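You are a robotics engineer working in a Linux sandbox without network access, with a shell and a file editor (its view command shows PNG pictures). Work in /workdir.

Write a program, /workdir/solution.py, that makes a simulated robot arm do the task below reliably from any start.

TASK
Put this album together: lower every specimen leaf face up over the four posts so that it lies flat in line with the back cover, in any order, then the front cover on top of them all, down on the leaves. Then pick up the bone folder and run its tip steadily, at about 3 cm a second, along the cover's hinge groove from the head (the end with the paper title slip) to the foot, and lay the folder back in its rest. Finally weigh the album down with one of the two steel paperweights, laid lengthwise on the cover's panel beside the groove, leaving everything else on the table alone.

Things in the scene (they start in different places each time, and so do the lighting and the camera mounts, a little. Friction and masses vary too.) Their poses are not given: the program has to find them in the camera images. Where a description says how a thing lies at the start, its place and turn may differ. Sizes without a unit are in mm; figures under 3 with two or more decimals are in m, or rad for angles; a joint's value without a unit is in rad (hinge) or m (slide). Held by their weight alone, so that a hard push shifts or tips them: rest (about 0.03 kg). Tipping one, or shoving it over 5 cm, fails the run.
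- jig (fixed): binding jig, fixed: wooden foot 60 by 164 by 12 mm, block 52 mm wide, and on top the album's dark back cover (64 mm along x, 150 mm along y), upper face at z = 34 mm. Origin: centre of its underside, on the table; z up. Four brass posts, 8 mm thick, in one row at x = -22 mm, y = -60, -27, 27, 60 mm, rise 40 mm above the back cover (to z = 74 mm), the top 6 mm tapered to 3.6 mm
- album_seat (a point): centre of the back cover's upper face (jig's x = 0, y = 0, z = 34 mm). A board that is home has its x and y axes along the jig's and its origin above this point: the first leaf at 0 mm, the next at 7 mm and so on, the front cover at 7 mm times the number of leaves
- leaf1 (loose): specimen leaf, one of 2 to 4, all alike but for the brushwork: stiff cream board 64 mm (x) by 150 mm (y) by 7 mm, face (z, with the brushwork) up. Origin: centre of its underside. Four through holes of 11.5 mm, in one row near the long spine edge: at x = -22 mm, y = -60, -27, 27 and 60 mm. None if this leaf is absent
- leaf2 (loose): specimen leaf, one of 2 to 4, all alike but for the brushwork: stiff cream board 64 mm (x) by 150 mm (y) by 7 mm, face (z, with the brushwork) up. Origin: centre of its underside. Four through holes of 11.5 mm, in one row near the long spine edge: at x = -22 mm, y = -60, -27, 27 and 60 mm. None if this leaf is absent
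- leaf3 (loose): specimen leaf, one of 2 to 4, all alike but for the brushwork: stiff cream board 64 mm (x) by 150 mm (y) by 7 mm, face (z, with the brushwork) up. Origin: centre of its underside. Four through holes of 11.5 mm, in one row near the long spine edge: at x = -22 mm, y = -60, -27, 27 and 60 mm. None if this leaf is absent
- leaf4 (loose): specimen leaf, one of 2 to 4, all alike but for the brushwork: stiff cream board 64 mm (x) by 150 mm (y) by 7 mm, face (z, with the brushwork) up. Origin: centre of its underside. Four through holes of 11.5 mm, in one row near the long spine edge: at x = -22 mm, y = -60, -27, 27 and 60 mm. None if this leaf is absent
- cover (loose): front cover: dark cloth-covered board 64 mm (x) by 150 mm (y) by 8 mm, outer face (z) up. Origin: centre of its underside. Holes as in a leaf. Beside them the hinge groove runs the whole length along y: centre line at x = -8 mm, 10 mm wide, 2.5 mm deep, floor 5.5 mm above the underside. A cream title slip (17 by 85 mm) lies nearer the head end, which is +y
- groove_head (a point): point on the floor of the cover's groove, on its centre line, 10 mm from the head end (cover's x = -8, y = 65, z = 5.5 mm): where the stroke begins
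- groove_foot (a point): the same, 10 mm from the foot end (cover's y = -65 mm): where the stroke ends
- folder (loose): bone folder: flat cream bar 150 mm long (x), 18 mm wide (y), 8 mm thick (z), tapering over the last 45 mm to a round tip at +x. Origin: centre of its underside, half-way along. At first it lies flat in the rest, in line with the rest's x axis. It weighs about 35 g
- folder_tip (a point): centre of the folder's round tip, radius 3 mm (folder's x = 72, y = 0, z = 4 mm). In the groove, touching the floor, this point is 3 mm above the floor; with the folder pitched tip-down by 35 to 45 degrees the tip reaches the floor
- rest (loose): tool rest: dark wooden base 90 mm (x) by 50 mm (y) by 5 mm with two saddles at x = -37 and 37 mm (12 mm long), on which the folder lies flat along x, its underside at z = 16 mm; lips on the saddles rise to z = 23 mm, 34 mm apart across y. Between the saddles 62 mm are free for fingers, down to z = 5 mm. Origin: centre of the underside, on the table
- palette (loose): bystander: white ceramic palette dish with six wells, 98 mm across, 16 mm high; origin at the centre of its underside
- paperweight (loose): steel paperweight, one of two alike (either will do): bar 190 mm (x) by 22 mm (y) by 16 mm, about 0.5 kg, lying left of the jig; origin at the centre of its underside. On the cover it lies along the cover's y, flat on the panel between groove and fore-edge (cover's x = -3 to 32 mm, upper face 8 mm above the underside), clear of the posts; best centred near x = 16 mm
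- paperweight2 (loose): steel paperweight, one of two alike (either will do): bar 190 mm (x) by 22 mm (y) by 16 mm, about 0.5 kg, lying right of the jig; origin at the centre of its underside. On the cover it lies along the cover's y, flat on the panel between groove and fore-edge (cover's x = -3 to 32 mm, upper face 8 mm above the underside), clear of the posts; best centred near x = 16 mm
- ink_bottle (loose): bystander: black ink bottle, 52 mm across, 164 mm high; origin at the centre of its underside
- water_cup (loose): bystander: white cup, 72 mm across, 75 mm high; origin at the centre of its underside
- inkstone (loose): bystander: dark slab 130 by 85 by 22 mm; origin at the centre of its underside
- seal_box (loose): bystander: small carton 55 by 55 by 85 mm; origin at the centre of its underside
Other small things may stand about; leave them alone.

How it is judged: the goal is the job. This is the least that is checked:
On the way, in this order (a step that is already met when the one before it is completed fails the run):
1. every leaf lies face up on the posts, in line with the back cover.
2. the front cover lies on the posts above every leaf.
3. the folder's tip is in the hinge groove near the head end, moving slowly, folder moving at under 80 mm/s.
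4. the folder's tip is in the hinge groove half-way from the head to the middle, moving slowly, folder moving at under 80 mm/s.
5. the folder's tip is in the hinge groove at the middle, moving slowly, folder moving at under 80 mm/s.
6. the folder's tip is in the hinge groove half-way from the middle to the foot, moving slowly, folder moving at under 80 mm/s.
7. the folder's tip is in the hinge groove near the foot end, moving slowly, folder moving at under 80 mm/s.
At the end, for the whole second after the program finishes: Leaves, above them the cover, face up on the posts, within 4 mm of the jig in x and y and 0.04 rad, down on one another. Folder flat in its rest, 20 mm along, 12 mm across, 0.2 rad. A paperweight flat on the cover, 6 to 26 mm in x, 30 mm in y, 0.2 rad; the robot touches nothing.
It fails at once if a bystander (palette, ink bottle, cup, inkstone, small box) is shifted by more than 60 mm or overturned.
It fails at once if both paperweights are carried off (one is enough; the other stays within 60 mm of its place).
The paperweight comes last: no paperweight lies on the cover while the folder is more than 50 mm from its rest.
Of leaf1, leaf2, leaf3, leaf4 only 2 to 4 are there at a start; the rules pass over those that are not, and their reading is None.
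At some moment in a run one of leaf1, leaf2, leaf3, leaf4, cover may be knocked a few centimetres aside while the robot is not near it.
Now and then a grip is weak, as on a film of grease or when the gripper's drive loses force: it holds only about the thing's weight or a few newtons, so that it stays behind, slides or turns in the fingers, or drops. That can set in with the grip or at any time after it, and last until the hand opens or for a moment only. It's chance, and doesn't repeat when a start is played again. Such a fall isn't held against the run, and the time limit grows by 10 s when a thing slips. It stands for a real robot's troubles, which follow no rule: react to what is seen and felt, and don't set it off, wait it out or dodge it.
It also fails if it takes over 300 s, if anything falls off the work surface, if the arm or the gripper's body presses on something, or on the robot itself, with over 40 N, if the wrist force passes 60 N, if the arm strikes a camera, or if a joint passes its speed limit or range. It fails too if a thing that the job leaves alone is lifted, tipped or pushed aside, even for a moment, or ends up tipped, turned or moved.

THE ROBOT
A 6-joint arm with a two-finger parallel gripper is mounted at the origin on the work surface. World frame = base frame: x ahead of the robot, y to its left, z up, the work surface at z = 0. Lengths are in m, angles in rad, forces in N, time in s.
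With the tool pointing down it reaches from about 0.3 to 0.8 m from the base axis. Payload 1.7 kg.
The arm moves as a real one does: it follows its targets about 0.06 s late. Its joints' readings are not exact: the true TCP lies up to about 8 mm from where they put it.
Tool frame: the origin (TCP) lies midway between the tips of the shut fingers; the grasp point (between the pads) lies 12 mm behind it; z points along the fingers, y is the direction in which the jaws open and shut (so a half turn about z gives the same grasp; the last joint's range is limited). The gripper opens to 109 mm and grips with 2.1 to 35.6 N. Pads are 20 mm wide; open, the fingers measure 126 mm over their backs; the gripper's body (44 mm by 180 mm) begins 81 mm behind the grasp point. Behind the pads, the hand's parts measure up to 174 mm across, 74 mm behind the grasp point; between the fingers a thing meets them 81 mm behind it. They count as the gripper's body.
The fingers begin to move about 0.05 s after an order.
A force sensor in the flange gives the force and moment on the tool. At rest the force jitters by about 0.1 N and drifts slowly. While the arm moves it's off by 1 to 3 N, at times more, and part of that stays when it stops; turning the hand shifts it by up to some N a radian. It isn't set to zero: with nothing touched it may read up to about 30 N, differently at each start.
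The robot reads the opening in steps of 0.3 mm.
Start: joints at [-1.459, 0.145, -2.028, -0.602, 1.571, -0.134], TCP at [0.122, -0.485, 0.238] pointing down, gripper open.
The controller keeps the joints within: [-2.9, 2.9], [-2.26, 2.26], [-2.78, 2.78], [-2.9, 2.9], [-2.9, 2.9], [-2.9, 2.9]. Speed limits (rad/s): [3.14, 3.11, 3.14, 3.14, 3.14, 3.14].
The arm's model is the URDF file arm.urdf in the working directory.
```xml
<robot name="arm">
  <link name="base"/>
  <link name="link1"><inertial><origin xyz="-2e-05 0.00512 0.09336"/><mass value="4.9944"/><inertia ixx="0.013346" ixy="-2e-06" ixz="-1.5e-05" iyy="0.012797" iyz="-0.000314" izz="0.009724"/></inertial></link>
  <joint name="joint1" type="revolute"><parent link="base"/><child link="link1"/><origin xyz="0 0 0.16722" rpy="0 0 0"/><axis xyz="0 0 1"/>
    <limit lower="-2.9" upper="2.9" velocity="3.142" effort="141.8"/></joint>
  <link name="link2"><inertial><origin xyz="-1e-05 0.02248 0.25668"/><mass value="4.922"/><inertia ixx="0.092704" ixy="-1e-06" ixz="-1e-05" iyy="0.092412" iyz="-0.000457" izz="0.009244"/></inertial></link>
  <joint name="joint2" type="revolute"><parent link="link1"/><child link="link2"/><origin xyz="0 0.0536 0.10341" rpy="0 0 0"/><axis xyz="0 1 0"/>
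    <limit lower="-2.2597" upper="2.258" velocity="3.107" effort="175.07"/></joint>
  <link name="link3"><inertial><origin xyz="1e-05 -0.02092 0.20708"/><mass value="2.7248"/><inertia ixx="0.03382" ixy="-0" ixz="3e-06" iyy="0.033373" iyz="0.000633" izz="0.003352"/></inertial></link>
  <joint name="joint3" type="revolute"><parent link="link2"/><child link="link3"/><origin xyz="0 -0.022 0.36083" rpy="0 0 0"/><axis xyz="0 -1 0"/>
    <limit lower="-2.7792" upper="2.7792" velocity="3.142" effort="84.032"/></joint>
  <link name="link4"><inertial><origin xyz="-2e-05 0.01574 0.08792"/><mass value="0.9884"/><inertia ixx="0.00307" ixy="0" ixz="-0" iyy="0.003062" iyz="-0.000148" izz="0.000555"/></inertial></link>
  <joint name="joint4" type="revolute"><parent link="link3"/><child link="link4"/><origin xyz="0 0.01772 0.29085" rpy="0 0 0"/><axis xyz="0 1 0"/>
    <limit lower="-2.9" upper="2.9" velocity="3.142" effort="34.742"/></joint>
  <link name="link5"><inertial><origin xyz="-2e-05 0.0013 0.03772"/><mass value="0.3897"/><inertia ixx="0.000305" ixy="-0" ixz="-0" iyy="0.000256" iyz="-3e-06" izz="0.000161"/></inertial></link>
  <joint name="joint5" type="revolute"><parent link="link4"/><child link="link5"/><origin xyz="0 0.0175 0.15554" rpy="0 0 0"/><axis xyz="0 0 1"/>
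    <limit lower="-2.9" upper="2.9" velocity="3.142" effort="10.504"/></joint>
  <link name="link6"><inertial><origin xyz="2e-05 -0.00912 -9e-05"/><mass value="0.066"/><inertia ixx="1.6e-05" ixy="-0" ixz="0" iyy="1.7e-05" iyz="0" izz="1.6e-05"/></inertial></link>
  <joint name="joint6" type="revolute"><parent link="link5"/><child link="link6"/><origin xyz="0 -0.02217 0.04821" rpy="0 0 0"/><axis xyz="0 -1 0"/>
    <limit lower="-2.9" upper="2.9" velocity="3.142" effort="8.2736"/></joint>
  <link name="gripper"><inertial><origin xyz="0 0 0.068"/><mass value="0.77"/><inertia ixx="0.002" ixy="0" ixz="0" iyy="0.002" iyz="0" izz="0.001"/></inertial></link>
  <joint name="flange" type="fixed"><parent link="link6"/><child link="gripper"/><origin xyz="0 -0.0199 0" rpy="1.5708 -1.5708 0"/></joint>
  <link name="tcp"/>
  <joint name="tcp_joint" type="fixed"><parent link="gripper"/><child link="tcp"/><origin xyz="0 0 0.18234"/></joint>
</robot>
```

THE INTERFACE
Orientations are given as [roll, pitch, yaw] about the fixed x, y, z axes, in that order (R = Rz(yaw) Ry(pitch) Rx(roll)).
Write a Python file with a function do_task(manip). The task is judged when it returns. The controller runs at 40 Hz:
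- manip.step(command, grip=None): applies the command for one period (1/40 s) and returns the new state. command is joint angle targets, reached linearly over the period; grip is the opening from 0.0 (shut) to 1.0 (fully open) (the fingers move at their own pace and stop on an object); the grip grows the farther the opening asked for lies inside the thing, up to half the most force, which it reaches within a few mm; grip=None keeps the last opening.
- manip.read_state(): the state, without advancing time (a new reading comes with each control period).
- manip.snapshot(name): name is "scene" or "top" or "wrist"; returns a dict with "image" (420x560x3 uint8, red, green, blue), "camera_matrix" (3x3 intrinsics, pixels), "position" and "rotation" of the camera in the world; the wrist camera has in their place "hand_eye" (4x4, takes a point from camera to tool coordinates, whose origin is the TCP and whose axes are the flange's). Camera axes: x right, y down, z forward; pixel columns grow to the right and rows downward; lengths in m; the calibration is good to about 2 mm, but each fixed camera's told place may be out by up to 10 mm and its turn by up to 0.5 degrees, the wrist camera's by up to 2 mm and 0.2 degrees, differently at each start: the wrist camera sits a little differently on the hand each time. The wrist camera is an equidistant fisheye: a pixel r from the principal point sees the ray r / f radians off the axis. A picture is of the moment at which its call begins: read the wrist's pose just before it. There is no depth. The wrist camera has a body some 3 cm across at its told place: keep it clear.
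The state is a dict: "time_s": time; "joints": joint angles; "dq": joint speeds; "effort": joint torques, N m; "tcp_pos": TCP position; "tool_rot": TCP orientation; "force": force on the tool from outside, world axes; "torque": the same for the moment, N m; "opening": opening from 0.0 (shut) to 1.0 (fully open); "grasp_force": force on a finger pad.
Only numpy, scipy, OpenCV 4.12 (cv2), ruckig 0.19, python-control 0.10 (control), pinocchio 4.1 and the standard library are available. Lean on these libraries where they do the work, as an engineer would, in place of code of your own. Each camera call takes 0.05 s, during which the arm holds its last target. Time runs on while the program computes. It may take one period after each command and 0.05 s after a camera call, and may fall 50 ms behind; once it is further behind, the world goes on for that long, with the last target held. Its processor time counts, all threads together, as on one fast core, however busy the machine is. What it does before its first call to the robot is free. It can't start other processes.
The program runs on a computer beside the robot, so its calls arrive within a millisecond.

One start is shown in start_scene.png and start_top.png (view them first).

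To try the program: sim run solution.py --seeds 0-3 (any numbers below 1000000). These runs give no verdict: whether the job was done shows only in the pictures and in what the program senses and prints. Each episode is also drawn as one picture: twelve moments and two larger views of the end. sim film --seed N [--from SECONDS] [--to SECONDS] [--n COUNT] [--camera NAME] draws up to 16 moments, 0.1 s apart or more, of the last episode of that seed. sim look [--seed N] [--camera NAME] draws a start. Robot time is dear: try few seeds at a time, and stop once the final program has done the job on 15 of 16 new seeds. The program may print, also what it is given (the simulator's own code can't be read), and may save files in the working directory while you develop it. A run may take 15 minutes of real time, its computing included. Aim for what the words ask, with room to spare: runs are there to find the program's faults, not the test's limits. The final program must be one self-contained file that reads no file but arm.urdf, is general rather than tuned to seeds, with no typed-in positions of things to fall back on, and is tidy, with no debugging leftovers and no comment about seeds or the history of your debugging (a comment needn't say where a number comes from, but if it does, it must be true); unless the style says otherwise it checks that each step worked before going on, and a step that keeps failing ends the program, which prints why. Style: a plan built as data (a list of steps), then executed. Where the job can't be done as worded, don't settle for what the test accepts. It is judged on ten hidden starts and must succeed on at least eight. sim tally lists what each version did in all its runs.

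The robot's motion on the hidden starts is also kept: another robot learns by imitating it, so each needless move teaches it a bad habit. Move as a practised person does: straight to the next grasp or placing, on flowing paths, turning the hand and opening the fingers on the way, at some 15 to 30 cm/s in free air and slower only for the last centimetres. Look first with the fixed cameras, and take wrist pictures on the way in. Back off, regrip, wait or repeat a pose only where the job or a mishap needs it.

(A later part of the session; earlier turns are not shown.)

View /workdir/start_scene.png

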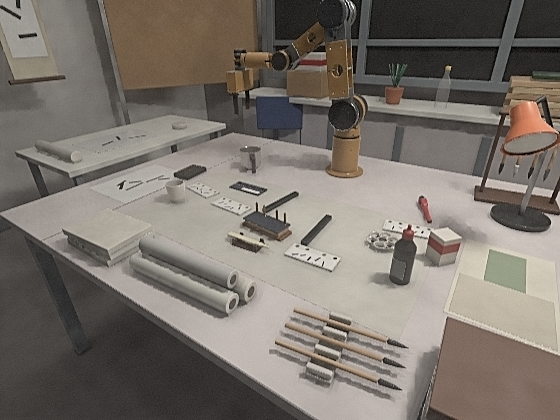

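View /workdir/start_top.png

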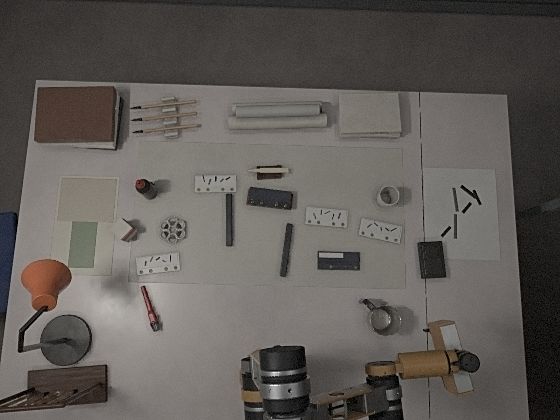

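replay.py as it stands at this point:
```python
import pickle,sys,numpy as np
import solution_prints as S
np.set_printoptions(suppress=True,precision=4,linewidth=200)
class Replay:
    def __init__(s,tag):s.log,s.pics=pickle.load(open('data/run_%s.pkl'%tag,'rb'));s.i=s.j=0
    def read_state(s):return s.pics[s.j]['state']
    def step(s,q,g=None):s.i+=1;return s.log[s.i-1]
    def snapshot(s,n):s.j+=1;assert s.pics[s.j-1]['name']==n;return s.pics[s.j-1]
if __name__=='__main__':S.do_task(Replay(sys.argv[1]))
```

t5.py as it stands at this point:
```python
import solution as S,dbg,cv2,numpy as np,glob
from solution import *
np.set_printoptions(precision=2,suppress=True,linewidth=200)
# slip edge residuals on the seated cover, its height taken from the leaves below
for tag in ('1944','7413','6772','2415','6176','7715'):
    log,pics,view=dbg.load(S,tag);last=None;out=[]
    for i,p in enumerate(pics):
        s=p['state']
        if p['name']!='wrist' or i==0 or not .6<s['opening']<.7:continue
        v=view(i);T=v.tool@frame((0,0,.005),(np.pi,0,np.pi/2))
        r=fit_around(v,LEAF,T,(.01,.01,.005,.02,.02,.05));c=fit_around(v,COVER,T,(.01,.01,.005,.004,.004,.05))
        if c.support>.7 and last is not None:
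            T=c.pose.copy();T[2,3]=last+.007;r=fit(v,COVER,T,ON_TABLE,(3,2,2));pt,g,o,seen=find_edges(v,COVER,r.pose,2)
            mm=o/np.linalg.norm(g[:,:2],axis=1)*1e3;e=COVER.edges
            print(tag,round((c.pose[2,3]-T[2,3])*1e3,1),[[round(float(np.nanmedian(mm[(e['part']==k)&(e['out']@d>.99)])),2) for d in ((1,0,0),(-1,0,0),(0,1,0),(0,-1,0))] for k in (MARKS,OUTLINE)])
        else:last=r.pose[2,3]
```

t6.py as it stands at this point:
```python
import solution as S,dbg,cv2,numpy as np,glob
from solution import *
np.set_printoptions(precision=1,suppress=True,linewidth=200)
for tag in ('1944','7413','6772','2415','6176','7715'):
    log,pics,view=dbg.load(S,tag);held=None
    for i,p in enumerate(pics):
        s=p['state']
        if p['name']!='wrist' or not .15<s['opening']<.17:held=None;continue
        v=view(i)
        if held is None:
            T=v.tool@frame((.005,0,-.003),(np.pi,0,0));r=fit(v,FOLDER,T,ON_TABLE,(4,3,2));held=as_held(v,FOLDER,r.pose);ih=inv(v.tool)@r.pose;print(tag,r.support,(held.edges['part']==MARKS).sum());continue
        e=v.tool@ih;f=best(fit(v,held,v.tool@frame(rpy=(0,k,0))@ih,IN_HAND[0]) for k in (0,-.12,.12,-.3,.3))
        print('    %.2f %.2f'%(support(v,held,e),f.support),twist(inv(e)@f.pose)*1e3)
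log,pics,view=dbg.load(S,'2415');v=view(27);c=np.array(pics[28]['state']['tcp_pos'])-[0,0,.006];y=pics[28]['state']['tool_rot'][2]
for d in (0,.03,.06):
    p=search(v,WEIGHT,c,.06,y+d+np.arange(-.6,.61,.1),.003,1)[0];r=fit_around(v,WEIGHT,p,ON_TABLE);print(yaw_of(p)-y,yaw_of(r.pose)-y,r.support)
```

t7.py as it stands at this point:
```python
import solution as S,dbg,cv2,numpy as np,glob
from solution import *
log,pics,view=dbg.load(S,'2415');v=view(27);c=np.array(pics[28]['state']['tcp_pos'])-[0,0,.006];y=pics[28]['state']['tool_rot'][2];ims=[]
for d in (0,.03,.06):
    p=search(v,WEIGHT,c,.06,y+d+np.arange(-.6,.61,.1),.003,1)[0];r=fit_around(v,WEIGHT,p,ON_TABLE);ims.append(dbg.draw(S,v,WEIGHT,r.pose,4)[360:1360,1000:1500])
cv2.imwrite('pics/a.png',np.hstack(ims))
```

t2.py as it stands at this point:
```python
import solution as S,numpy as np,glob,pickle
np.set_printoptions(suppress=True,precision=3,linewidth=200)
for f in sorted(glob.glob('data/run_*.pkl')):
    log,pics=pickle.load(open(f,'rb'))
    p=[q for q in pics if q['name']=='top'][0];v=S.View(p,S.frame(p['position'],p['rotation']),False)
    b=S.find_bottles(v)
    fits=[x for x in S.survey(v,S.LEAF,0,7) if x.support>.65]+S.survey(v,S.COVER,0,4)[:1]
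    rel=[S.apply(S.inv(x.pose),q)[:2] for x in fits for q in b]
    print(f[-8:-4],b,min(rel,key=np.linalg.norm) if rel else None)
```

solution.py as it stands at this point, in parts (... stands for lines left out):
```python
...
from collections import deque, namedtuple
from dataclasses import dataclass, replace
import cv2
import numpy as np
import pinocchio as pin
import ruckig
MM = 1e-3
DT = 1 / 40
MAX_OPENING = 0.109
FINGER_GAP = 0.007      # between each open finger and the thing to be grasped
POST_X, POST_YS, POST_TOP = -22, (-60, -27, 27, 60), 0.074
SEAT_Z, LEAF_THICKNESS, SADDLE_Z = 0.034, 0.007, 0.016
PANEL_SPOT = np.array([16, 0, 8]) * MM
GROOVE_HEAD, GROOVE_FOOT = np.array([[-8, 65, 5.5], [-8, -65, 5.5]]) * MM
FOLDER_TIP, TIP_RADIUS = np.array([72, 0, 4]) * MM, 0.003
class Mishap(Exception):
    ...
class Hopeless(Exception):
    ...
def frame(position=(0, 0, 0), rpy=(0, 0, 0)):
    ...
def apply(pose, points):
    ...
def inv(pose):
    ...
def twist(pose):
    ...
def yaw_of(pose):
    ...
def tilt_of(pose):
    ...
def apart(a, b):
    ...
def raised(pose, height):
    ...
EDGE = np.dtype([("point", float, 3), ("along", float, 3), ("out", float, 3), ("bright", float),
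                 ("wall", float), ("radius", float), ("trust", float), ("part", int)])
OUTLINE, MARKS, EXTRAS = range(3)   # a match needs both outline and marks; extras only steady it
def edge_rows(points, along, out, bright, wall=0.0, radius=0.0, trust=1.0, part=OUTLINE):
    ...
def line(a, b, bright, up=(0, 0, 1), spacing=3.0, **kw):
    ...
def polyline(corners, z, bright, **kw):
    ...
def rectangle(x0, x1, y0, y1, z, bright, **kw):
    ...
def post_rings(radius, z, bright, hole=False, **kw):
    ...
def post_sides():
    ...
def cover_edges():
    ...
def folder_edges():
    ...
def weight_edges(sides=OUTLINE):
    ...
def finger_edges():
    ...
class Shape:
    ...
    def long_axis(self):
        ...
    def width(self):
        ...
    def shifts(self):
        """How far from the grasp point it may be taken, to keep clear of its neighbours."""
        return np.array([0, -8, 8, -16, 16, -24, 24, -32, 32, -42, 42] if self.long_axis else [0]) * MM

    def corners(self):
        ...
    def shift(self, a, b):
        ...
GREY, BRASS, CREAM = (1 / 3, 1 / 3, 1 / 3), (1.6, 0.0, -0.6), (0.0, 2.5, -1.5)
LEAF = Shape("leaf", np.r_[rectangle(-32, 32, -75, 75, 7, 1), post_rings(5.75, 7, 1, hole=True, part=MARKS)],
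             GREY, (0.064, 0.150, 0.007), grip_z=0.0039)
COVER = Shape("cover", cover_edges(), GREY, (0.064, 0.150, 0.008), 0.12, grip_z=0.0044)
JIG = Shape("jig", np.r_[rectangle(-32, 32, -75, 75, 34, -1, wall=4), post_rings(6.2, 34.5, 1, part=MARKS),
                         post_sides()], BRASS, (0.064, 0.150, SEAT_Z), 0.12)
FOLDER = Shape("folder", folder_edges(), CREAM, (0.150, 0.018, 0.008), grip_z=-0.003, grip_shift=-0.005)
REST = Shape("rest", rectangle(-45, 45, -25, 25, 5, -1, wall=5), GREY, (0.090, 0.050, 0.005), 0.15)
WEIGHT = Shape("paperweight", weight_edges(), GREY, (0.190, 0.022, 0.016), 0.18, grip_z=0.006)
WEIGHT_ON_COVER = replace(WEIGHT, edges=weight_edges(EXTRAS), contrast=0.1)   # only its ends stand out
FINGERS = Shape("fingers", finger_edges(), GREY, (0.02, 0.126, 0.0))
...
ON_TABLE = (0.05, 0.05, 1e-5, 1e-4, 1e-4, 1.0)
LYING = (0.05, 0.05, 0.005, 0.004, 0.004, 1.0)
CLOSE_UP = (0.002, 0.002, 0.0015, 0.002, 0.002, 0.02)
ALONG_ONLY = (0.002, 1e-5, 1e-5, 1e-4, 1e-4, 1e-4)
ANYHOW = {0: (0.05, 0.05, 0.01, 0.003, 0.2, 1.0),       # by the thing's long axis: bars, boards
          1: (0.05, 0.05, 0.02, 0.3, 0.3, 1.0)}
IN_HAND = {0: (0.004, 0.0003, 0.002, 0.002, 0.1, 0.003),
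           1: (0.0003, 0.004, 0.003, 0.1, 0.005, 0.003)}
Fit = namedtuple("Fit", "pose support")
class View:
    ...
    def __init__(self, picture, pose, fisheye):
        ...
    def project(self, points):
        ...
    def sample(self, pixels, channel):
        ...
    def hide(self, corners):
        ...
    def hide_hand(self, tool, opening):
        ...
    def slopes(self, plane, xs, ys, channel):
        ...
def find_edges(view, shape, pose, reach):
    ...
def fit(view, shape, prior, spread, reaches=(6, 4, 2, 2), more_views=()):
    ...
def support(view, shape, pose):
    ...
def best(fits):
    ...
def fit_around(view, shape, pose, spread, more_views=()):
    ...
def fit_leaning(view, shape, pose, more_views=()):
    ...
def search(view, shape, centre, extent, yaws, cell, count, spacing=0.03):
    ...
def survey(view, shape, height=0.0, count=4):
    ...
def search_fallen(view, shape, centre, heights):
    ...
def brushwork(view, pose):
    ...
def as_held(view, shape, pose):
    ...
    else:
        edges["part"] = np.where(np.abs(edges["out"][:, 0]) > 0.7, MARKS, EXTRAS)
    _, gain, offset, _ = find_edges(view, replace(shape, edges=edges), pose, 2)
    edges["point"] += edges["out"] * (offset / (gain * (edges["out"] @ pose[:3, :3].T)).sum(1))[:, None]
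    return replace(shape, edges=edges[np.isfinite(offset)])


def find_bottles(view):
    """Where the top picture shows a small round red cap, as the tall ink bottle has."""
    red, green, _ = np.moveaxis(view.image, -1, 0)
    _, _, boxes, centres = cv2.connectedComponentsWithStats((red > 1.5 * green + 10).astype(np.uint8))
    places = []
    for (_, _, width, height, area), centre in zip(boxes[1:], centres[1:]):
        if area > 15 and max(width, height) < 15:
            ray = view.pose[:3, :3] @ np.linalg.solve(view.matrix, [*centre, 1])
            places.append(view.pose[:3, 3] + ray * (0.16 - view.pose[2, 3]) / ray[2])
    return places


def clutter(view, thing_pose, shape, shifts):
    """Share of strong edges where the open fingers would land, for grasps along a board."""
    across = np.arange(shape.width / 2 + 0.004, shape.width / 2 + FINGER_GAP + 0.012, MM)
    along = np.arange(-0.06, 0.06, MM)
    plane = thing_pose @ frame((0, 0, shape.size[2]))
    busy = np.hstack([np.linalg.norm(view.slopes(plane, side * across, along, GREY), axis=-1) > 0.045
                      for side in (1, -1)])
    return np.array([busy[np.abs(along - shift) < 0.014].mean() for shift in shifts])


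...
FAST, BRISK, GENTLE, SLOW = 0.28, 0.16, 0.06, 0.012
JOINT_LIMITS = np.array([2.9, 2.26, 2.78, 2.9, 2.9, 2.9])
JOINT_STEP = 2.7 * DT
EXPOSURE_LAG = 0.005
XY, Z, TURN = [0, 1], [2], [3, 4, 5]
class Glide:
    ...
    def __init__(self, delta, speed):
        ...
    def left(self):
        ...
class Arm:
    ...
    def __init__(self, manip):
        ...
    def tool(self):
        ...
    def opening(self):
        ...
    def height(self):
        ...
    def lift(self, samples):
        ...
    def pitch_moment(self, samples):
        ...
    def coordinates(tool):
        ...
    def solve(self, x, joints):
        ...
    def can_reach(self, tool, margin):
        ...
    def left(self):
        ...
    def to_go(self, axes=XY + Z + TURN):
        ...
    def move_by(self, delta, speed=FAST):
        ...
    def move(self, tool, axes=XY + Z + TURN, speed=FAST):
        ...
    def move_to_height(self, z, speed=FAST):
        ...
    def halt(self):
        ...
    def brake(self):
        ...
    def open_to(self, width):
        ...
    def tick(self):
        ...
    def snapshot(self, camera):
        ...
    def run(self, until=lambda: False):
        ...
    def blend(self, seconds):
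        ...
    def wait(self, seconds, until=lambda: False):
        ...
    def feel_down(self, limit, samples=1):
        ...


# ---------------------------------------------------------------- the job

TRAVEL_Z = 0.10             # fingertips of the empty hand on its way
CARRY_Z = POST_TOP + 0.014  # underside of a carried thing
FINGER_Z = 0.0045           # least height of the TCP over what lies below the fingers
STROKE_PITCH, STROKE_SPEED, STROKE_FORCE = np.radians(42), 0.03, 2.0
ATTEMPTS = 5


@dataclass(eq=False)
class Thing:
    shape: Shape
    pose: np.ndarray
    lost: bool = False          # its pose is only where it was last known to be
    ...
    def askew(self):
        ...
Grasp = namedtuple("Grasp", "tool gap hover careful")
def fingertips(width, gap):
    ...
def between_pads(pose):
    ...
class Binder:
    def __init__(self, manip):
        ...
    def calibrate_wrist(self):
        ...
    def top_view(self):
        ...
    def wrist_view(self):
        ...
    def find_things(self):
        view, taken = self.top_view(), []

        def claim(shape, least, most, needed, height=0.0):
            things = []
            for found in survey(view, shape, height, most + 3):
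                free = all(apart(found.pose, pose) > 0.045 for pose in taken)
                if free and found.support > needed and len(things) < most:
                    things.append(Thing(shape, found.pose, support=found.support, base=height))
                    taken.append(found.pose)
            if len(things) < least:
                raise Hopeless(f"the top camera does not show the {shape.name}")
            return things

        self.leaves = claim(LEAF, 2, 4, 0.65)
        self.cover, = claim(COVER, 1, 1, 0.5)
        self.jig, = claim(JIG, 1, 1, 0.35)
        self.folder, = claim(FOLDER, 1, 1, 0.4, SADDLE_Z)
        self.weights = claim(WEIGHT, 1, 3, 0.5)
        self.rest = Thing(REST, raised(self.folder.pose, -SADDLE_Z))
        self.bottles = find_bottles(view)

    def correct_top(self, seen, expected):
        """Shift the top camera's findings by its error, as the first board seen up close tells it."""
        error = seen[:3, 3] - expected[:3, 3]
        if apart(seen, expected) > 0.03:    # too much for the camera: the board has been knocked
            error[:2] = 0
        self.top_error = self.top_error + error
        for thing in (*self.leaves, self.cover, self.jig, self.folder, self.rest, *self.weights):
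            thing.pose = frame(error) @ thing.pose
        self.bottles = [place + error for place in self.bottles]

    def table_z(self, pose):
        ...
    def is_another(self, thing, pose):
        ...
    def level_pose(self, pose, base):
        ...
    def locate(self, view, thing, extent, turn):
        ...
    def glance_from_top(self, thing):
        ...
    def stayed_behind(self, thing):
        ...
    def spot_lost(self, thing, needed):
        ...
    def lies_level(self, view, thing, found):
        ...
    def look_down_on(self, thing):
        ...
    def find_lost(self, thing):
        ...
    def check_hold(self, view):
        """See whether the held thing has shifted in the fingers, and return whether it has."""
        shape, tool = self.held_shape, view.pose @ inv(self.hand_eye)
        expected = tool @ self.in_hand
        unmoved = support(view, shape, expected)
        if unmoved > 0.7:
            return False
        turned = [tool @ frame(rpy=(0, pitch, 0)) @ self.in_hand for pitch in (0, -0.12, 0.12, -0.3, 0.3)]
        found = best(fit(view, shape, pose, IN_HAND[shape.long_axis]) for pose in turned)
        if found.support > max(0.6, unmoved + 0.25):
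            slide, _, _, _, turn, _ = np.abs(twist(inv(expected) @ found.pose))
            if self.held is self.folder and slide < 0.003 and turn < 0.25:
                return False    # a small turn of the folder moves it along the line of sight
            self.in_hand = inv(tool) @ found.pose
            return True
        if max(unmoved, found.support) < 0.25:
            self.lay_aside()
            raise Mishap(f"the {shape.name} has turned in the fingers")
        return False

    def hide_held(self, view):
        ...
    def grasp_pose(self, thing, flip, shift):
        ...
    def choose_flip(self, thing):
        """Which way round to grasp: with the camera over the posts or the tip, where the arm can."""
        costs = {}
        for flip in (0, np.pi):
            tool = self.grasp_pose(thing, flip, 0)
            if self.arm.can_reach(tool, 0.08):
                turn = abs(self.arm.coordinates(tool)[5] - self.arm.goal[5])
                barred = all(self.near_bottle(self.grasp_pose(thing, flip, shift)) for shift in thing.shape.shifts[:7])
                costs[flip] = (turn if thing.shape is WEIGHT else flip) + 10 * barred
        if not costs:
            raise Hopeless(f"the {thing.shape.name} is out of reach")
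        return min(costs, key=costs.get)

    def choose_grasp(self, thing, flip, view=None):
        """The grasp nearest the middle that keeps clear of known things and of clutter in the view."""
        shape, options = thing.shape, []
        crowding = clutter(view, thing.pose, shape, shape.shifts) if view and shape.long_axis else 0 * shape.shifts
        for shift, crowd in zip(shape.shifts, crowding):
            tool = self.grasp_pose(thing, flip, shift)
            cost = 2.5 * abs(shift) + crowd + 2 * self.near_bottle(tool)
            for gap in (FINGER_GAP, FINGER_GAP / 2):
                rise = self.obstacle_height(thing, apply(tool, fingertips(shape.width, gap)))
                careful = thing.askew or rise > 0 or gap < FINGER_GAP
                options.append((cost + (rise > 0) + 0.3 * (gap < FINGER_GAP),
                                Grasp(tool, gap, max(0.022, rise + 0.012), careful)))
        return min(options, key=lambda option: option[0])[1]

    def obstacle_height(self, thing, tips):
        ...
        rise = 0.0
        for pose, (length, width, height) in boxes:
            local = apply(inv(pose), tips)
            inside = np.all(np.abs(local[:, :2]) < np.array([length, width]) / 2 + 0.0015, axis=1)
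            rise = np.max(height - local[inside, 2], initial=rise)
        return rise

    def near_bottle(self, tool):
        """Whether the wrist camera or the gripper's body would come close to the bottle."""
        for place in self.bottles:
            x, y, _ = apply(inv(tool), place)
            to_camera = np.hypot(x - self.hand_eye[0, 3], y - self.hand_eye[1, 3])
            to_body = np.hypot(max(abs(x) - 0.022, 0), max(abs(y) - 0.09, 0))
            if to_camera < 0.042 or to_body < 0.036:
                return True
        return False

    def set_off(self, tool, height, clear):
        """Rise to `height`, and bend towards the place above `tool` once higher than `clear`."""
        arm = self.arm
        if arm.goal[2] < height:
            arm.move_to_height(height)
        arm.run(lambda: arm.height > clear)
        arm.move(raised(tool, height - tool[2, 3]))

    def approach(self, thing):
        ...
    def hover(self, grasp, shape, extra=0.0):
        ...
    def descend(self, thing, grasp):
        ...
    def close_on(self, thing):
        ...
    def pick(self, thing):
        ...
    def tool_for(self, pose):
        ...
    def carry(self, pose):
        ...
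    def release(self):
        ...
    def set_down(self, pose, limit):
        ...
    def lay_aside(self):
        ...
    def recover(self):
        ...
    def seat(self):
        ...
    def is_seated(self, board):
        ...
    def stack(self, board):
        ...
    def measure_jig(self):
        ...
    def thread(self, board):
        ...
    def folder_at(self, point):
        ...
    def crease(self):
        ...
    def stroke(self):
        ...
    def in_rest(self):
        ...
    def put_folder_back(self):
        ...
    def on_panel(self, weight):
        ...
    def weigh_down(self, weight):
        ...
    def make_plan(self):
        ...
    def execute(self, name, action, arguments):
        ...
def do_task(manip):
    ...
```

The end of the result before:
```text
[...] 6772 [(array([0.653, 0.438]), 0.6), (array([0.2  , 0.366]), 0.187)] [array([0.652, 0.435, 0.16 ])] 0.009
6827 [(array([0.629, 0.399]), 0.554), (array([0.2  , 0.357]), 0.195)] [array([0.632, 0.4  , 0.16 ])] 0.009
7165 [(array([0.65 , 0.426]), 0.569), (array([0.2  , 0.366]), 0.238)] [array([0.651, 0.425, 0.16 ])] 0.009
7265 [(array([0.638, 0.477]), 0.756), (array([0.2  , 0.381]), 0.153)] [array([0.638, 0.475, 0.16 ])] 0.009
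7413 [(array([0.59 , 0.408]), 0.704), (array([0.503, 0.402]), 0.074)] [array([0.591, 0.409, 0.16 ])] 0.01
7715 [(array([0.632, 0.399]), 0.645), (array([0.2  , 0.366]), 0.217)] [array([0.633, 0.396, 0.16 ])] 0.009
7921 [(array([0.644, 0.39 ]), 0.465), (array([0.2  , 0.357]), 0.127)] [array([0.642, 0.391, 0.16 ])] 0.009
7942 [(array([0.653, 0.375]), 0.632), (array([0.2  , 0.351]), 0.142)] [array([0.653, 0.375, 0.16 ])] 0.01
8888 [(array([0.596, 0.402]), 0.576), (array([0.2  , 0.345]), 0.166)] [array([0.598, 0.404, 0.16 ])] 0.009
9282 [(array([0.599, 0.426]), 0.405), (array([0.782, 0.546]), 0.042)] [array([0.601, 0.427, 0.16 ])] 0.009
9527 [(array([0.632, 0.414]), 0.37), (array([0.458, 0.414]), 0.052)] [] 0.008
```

```bash
cd /workdir && python3 - <<'E'
import re
for fn in ('solution.py','solution_prints.py'):
    s=open(fn).read()
    def r(a,b):
        global s
        assert s.count(a)==1,(a,s.count(a))
        s=s.replace(a,b)
    def rr(a,b,new):
        global s
        i=s.index(a);j=s.index(b,i);s=s[:i]+new+s[j:]
    rr('def find_bottles(view):','def clutter(','''def find_bottle(view):
    """Where the tall ink bottle stands: the reddest spot at its cap's height above a dark body."""
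    xs, ys = np.meshgrid(np.arange(0.28, 0.85, 0.003), np.arange(-0.6, 0.6, 0.003))
    table = np.dstack([xs, ys, 0 * xs])
    red, _ = view.sample(view.project(table + (0, 0, 0.16)), (1, -1, 0))
    body, _ = view.sample(view.project(table + (0, 0, 0.08)), (0, 1, 0))
    cap = cv2.GaussianBlur(red, (0, 0), 2) - cv2.GaussianBlur(red, (0, 0), 6)
    return table.reshape(-1, 3)[np.argmax(cap / (cv2.GaussianBlur(body, (0, 0), 2) + 10))]


''')
    r("self.bottles = find_bottles(view)","self.bottle = find_bottle(view)")
    r("self.bottles = [place + error for place in self.bottles]","self.bottle = self.bottle + error")
    rr('    def near_bottle(self, tool):','    def set_off(','''    def bottle_overlap(self, tool):
        """How far the wrist camera or the gripper's body would reach into the room left round the bottle."""
        x, y, _ = apply(inv(tool), self.bottle)
        to_camera = np.hypot(x - self.hand_eye[0, 3], y - self.hand_eye[1, 3])
        to_body = np.hypot(max(abs(x) - 0.022, 0), max(abs(y) - 0.09, 0))
        return max(0.0, BOTTLE_ROOM - min(to_camera, to_body))

''')
    r("ATTEMPTS = 5\n","ATTEMPTS = 5\n")
    r("STROKE_PITCH, STROKE_SPEED","BOTTLE_ROOM = 0.042         # kept free round the axis of the tall ink bottle\nSTROKE_PITCH, STROKE_SPEED")
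    r('''                barred = all(self.near_bottle(self.grasp_pose(thing, flip, shift)) for shift in thing.shape.shifts[:7])
                costs[flip] = (turn if thing.shape is WEIGHT else flip) + 10 * barred
''','''                overlap = min(self.bottle_overlap(self.grasp_pose(thing, flip, s)) for s in thing.shape.shifts)
                costs[flip] = (turn if thing.shape is WEIGHT else flip) + 1000 * overlap
''')
    r("crowd + 2 * self.near_bottle(tool)","crowd + 200 * self.bottle_overlap(tool)")
    r("np.array([0, -8, 8, -16, 16, -24, 24, -32, 32, -42, 42] if self.long_axis else [0]) * MM","np.arange(-56, 57, 8) * MM if self.long_axis else np.zeros(1)")
    r("along = np.arange(-0.06, 0.06, MM)","along = np.arange(-0.07, 0.07, MM)")
    rr("            slide, _, _, _, turn, _ =","            self.in_hand = inv(tool) @ found.pose",'''            marks = shape.edges["point"][shape.edges["part"] == MARKS]
            moved = view.project(apply(found.pose, marks)) - view.project(apply(expected, marks))
'''+('            print("   moved px", np.abs(moved).max().round(1))\n' if 'prints' in fn else '')+'''            if self.held is self.folder and np.abs(moved).max() < 4.5:
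                return False    # too few pixels to go by: a turn moves the folder along the line of sight
''')
    open(fn,'w').write(s)
E
for t in 8888 2537; do python3 replay.py $t 2>&1| sed -n '/crease/,/weigh/p' | grep -A2 "hold folder" | head -12; done; grep -n "bottle" solution.py
```

```text
   hold folder 0.0
   slip? 0.83 [  -3.6    0.1    0.4   -0.1 -214.2    0.9]
   moved px 16.2
--
   hold folder 0.0
   slip? 0.83 [  2.8  -0.1  -0.8   0.1 214.7  -0.8]
   moved px 14.9
--
   hold folder 0.0
   slip? 0.0 [ 0.   0.  -0.  -0.   1.9  0. ]
         the folder has turned in the fingers
   hold folder 0.57
   slip? 0.67 [  0.1   0.1   0.   -0.1 -31.7   0.6]
   cover 0.91 [-1.2 -3.6  0.3  0.9 -0.1 -2.6]
--
   hold folder 0.1
   slip? 0.62 [-2.5  0.2 -1.4 -0.  67.6  0. ]
   moved px 4.8
--
   hold folder 0.1
   slip? 0.33 [  1.8  -0.1   1.1   0.  -87.   -0.4]
   rest 1.0 [-4.3 -2.5 -0.7  0.  -0.  -1.2]
433:def find_bottle(view):
434:    """Where the tall ink bottle stands: the reddest spot at its cap's height above a dark body."""
634:BOTTLE_ROOM = 0.042         # kept free round the axis of the tall ink bottle
721:        self.bottle = find_bottle(view)
731:        self.bottle = self.bottle + error
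900:                overlap = min(self.bottle_overlap(self.grasp_pose(thing, flip, s)) for s in thing.shape.shifts)
912:            cost = 2.5 * abs(shift) + crowd + 200 * self.bottle_overlap(tool)
933:    def bottle_overlap(self, tool):
934:        """How far the wrist camera or the gripper's body would reach into the room left round the bottle."""
935:        x, y, _ = apply(inv(tool), self.bottle)
```

```bash
cd /workdir && cat > t5.py <<'E'
import replay,dbg,cv2,numpy as np,sys,io,contextlib
S=replay.S;ims=[]
ch=S.Binder.check_hold;ah=S.as_held
def crop(v,sh,pose):
    m=S.replace(sh,edges=sh.edges[sh.edges['part']==S.MARKS]);ims.append(dbg.draw(S,v,m,pose,4)[400:1500,1130:1450]);print(np.unique((m.edges['point'][:,0]*100).round(),return_counts=True),file=sys.stderr)
def a2(v,sh,p):
    r=ah(v,sh,p)
    if sh is S.FOLDER:crop(v,r,p)
    return r
def c2(b,v):
    if b.held is b.folder:crop(v,b.held_shape,v.pose@S.inv(b.hand_eye)@b.in_hand)
    return ch(b,v)
S.as_held=a2;S.Binder.check_hold=c2
with contextlib.redirect_stdout(io.StringIO()):
  for t in('8888','2537'):
    try:S.do_task(replay.Replay(t))
    except Exception:pass
    ims=ims[:3] if t=='8888' else ims[:6]
cv2.imwrite('pics/a.png',np.hstack(ims))
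E
python3 t5.py
```

View /workdir/pics/a.png

```text
(array([3., 5., 6., 7.]), array([10,  4,  3,  8]))
(array([3., 6.]), array([5, 1]))
(array([3., 6.]), array([5, 1]))
(array([3., 6.]), array([5, 1]))
(array([3.]), array([3]))
(array([3.]), array([3]))
(array([3., 5., 6., 7.]), array([5, 4, 4, 8]))
(array([3., 5., 6., 7.]), array([5, 4, 4, 8]))
(array([3., 5., 6., 7.]), array([5, 4, 4, 8]))
(array([3., 5., 6., 7.]), array([5, 4, 4, 8]))
```

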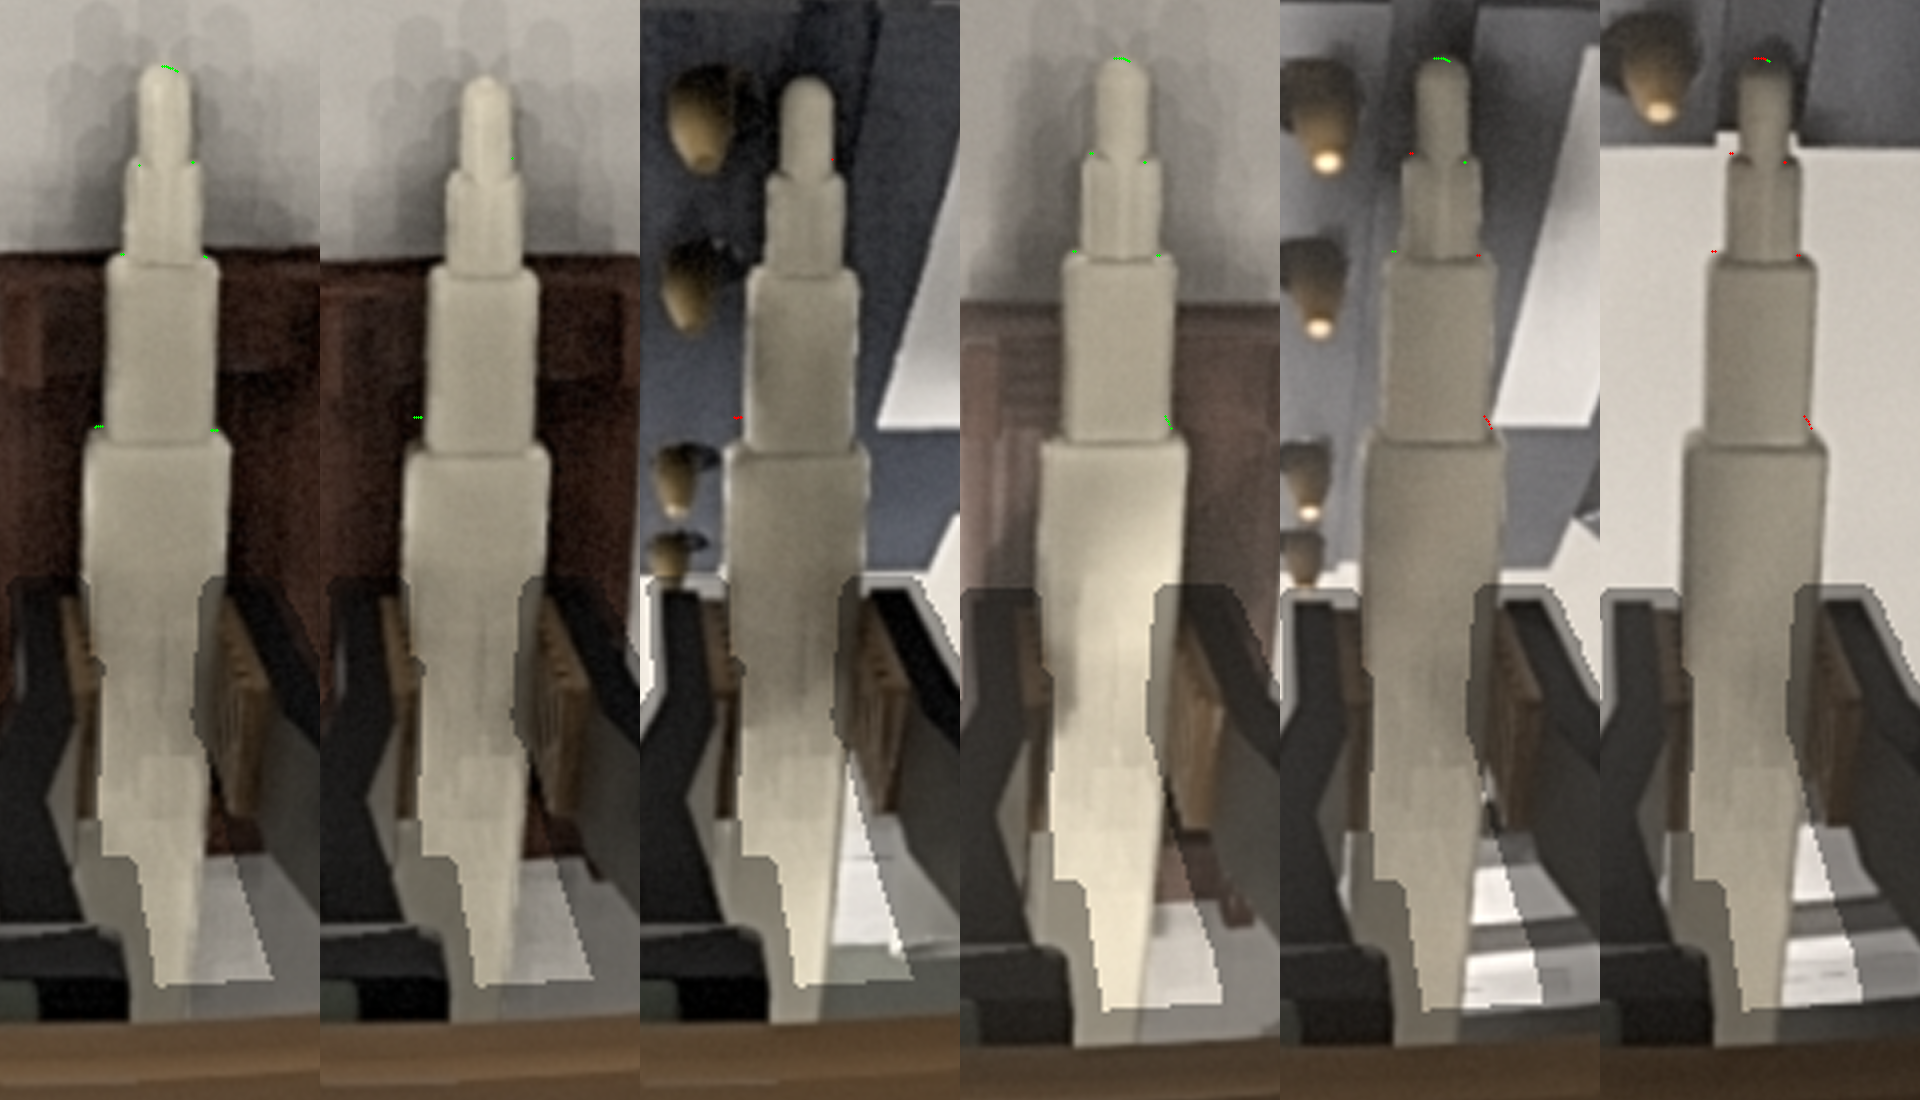

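```bash
cd /workdir && cat > t6.py <<'E'
import solution as S,dbg,numpy as np,glob,pickle,cv2
from solution import *
np.set_printoptions(suppress=True,precision=2,linewidth=200)
e=FOLDER.edges.copy();e['part']=np.where(np.abs(e['out'][:,0])>.7,MARKS,EXTRAS);ENDS=replace(FOLDER,edges=e)
G=frame((FOLDER.grip_shift,0,FOLDER.grip_z),(np.pi,0,0));ims=[]
for f in sorted(glob.glob('data/run_*.pkl')):
    log,pics,view=dbg.load(S,f[-8:-4])
    for i,p in enumerate(pics):
        s=p['state']
        if p['name']=='wrist' and abs(s['opening']*.109-.0178)<.001 and s['tcp_pos'][2]<.025 and i and pics[i-1]['state']['opening']*.109>.025 and abs(s['tool_rot'][1])<.02:
            v=view(i);ex=v.tool@inv(G)
            old=fit(v,FOLDER,ex,ALONG_ONLY,(4,3,2))
            fs=[fit(v,ENDS,ex@frame((d*MM,0,0)),ALONG_ONLY,(3,2,2)) for d in (0,-2,2,-4,4,-6,6)]
            b=best(fs)
            print(f[-8:-4],i,'old %.1f %.2f (%.2f) new %.1f %.2f'%((inv(ex)@old.pose)[0,3]*1e3,old.support,support(v,ENDS,old.pose),(inv(ex)@b.pose)[0,3]*1e3,b.support),np.array([support(v,ENDS,ex@frame((d*MM,0,0))) for d in range(-6,7)]))
            ims.append(dbg.draw(S,v,replace(FOLDER,edges=e[e['part']==MARKS]),b.pose,4)[400:900,1215:1365])
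ims+=[ims[0]*0]*12
cv2.imwrite('pics/a.png',np.vstack([np.hstack(ims[12*k:12*k+12]) for k in range(3)]))
E
python3 t6.py
```

View /workdir/pics/a.png

```text
0474 26 old 0.1 0.88 (0.46) new -1.1 0.50 [0.   0.   0.   0.12 0.04 0.54 0.38 0.12 0.   0.   0.08 0.   0.  ]
1694 32 old 0.0 0.56 (0.69) new 0.1 0.69 [0.   0.   0.   0.19 0.04 0.19 0.69 0.08 0.   0.   0.23 0.   0.19]
1944 33 old 1.0 0.50 (0.27) new 2.6 0.46 [0.   0.   0.   0.   0.   0.31 0.   0.27 0.15 0.38 0.08 0.08 0.  ]
2415 22 old -0.5 0.71 (0.50) new -1.0 0.58 [0.   0.04 0.   0.19 0.12 0.54 0.27 0.   0.   0.08 0.   0.   0.19]
2537 26 old 1.2 0.53 (0.54) new 1.0 0.58 [0.   0.   0.   0.   0.38 0.04 0.08 0.54 0.15 0.27 0.   0.   0.15]
2959 26 old 0.3 0.72 (0.73) new 0.5 0.77 [0.   0.   0.   0.15 0.15 0.12 0.58 0.35 0.   0.   0.   0.08 0.15]
2986 26 old 0.9 0.53 (0.42) new 0.5 0.35 [0.   0.   0.   0.19 0.27 0.27 0.27 0.38 0.27 0.   0.   0.   0.19]
3678 26 old 0.8 0.58 (0.62) new 0.9 0.62 [0.04 0.12 0.04 0.   0.19 0.04 0.15 0.62 0.15 0.   0.04 0.   0.08]
3821 26 old 0.1 0.53 (0.62) new 0.1 0.62 [0.04 0.   0.   0.19 0.23 0.04 0.62 0.15 0.   0.04 0.   0.04 0.19]
3860 32 old 0.0 0.53 (0.42) new 0.1 0.42 [0.   0.15 0.19 0.08 0.19 0.27 0.46 0.08 0.   0.   0.04 0.15 0.  ]
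4320 26 old -1.4 0.64 (0.69) new -1.4 0.65 [0.04 0.19 0.19 0.23 0.27 0.42 0.08 0.   0.04 0.12 0.   0.   0.19]
4320 30 old 1.1 0.69 (0.54) new 1.1 0.50 [0.08 0.   0.   0.   0.19 0.19 0.15 0.58 0.31 0.04 0.   0.   0.15]
5295 29 old 0.1 0.36 (0.65) new 0.1 0.65 [0.   0.   0.   0.15 0.31 0.23 0.65 0.   0.   0.04 0.04 0.   0.  ]
5295 32 old 0.4 0.61 (0.54) new 0.4 0.62 [0.   0.   0.   0.   0.23 0.27 0.69 0.15 0.08 0.12 0.   0.   0.  ]
5297 26 old 0.4 0.58 (0.35) new 0.4 0.35 [0.   0.   0.   0.04 0.27 0.19 0.46 0.15 0.   0.   0.15 0.   0.  ]
5297 31 old -0.1 0.72 (0.58) new 0.0 0.58 [0.   0.   0.   0.04 0.23 0.15 0.58 0.15 0.   0.19 0.   0.   0.  ]
5319 34 old 0.0 0.47 (0.77) new 0.1 0.77 [0.   0.08 0.   0.04 0.15 0.12 0.81 0.04 0.   0.15 0.   0.   0.15]
5361 20 old -0.0 0.53 (0.69) new -0.1 0.65 [0.   0.12 0.   0.08 0.35 0.15 0.65 0.15 0.   0.   0.15 0.   0.04]
5803 37 old -0.2 0.71 (0.54) new -0.2 0.54 [0.   0.   0.   0.23 0.27 0.27 0.46 0.08 0.   0.   0.   0.12 0.  ]
6176 30 old -0.8 0.67 (0.62) new -0.8 0.62 [0.12 0.   0.   0.19 0.19 0.54 0.27 0.08 0.   0.   0.04 0.   0.  ]
6427 36 old 0.3 0.44 (0.85) new 0.2 0.81 [0.04 0.   0.   0.08 0.19 0.04 0.58 0.23 0.04 0.08 0.   0.08 0.  ]
6772 22 old 0.1 0.53 (0.46) new 0.1 0.46 [0.   0.   0.   0.35 0.08 0.35 0.5  0.04 0.   0.15 0.   0.   0.  ]
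6827 32 old 0.1 0.47 (0.54) new 0.1 0.54 [0.   0.   0.   0.19 0.23 0.08 0.54 0.   0.   0.   0.04 0.04 0.04]
7165 44 old 0.2 0.75 (0.46) new 0.2 0.46 [0.   0.   0.   0.19 0.08 0.27 0.46 0.08 0.19 0.08 0.   0.04 0.  ]
7165 50 old 1.1 0.00 (0.73) new 1.1 0.73 [0.   0.   0.   0.15 0.   0.   0.19 0.77 0.15 0.   0.   0.   0.  ]
7413 22 old -0.1 0.83 (0.35) new -0.1 0.35 [0.   0.   0.   0.   0.19 0.08 0.35 0.38 0.   0.   0.   0.   0.15]
7715 22 old 0.2 0.61 (0.42) new 0.2 0.42 [0.   0.   0.   0.04 0.23 0.12 0.58 0.15 0.12 0.08 0.08 0.15 0.  ]
7942 32 old 0.5 0.61 (0.81) new 0.5 0.81 [0.   0.   0.   0.08 0.35 0.04 0.38 0.58 0.   0.   0.   0.12 0.08]
8888 35 old -0.8 0.56 (0.65) new -0.8 0.65 [0.04 0.08 0.   0.19 0.08 0.69 0.27 0.04 0.04 0.19 0.   0.12 0.04]
8888 38 old 0.3 0.78 (0.23) new -2.0 0.62 [0.   0.08 0.46 0.27 0.65 0.08 0.23 0.   0.08 0.15 0.19 0.   0.  ]
8888 43 old -0.2 0.69 (0.65) new -0.2 0.62 [0.04 0.08 0.   0.31 0.12 0.27 0.62 0.   0.04 0.04 0.19 0.   0.12]
```

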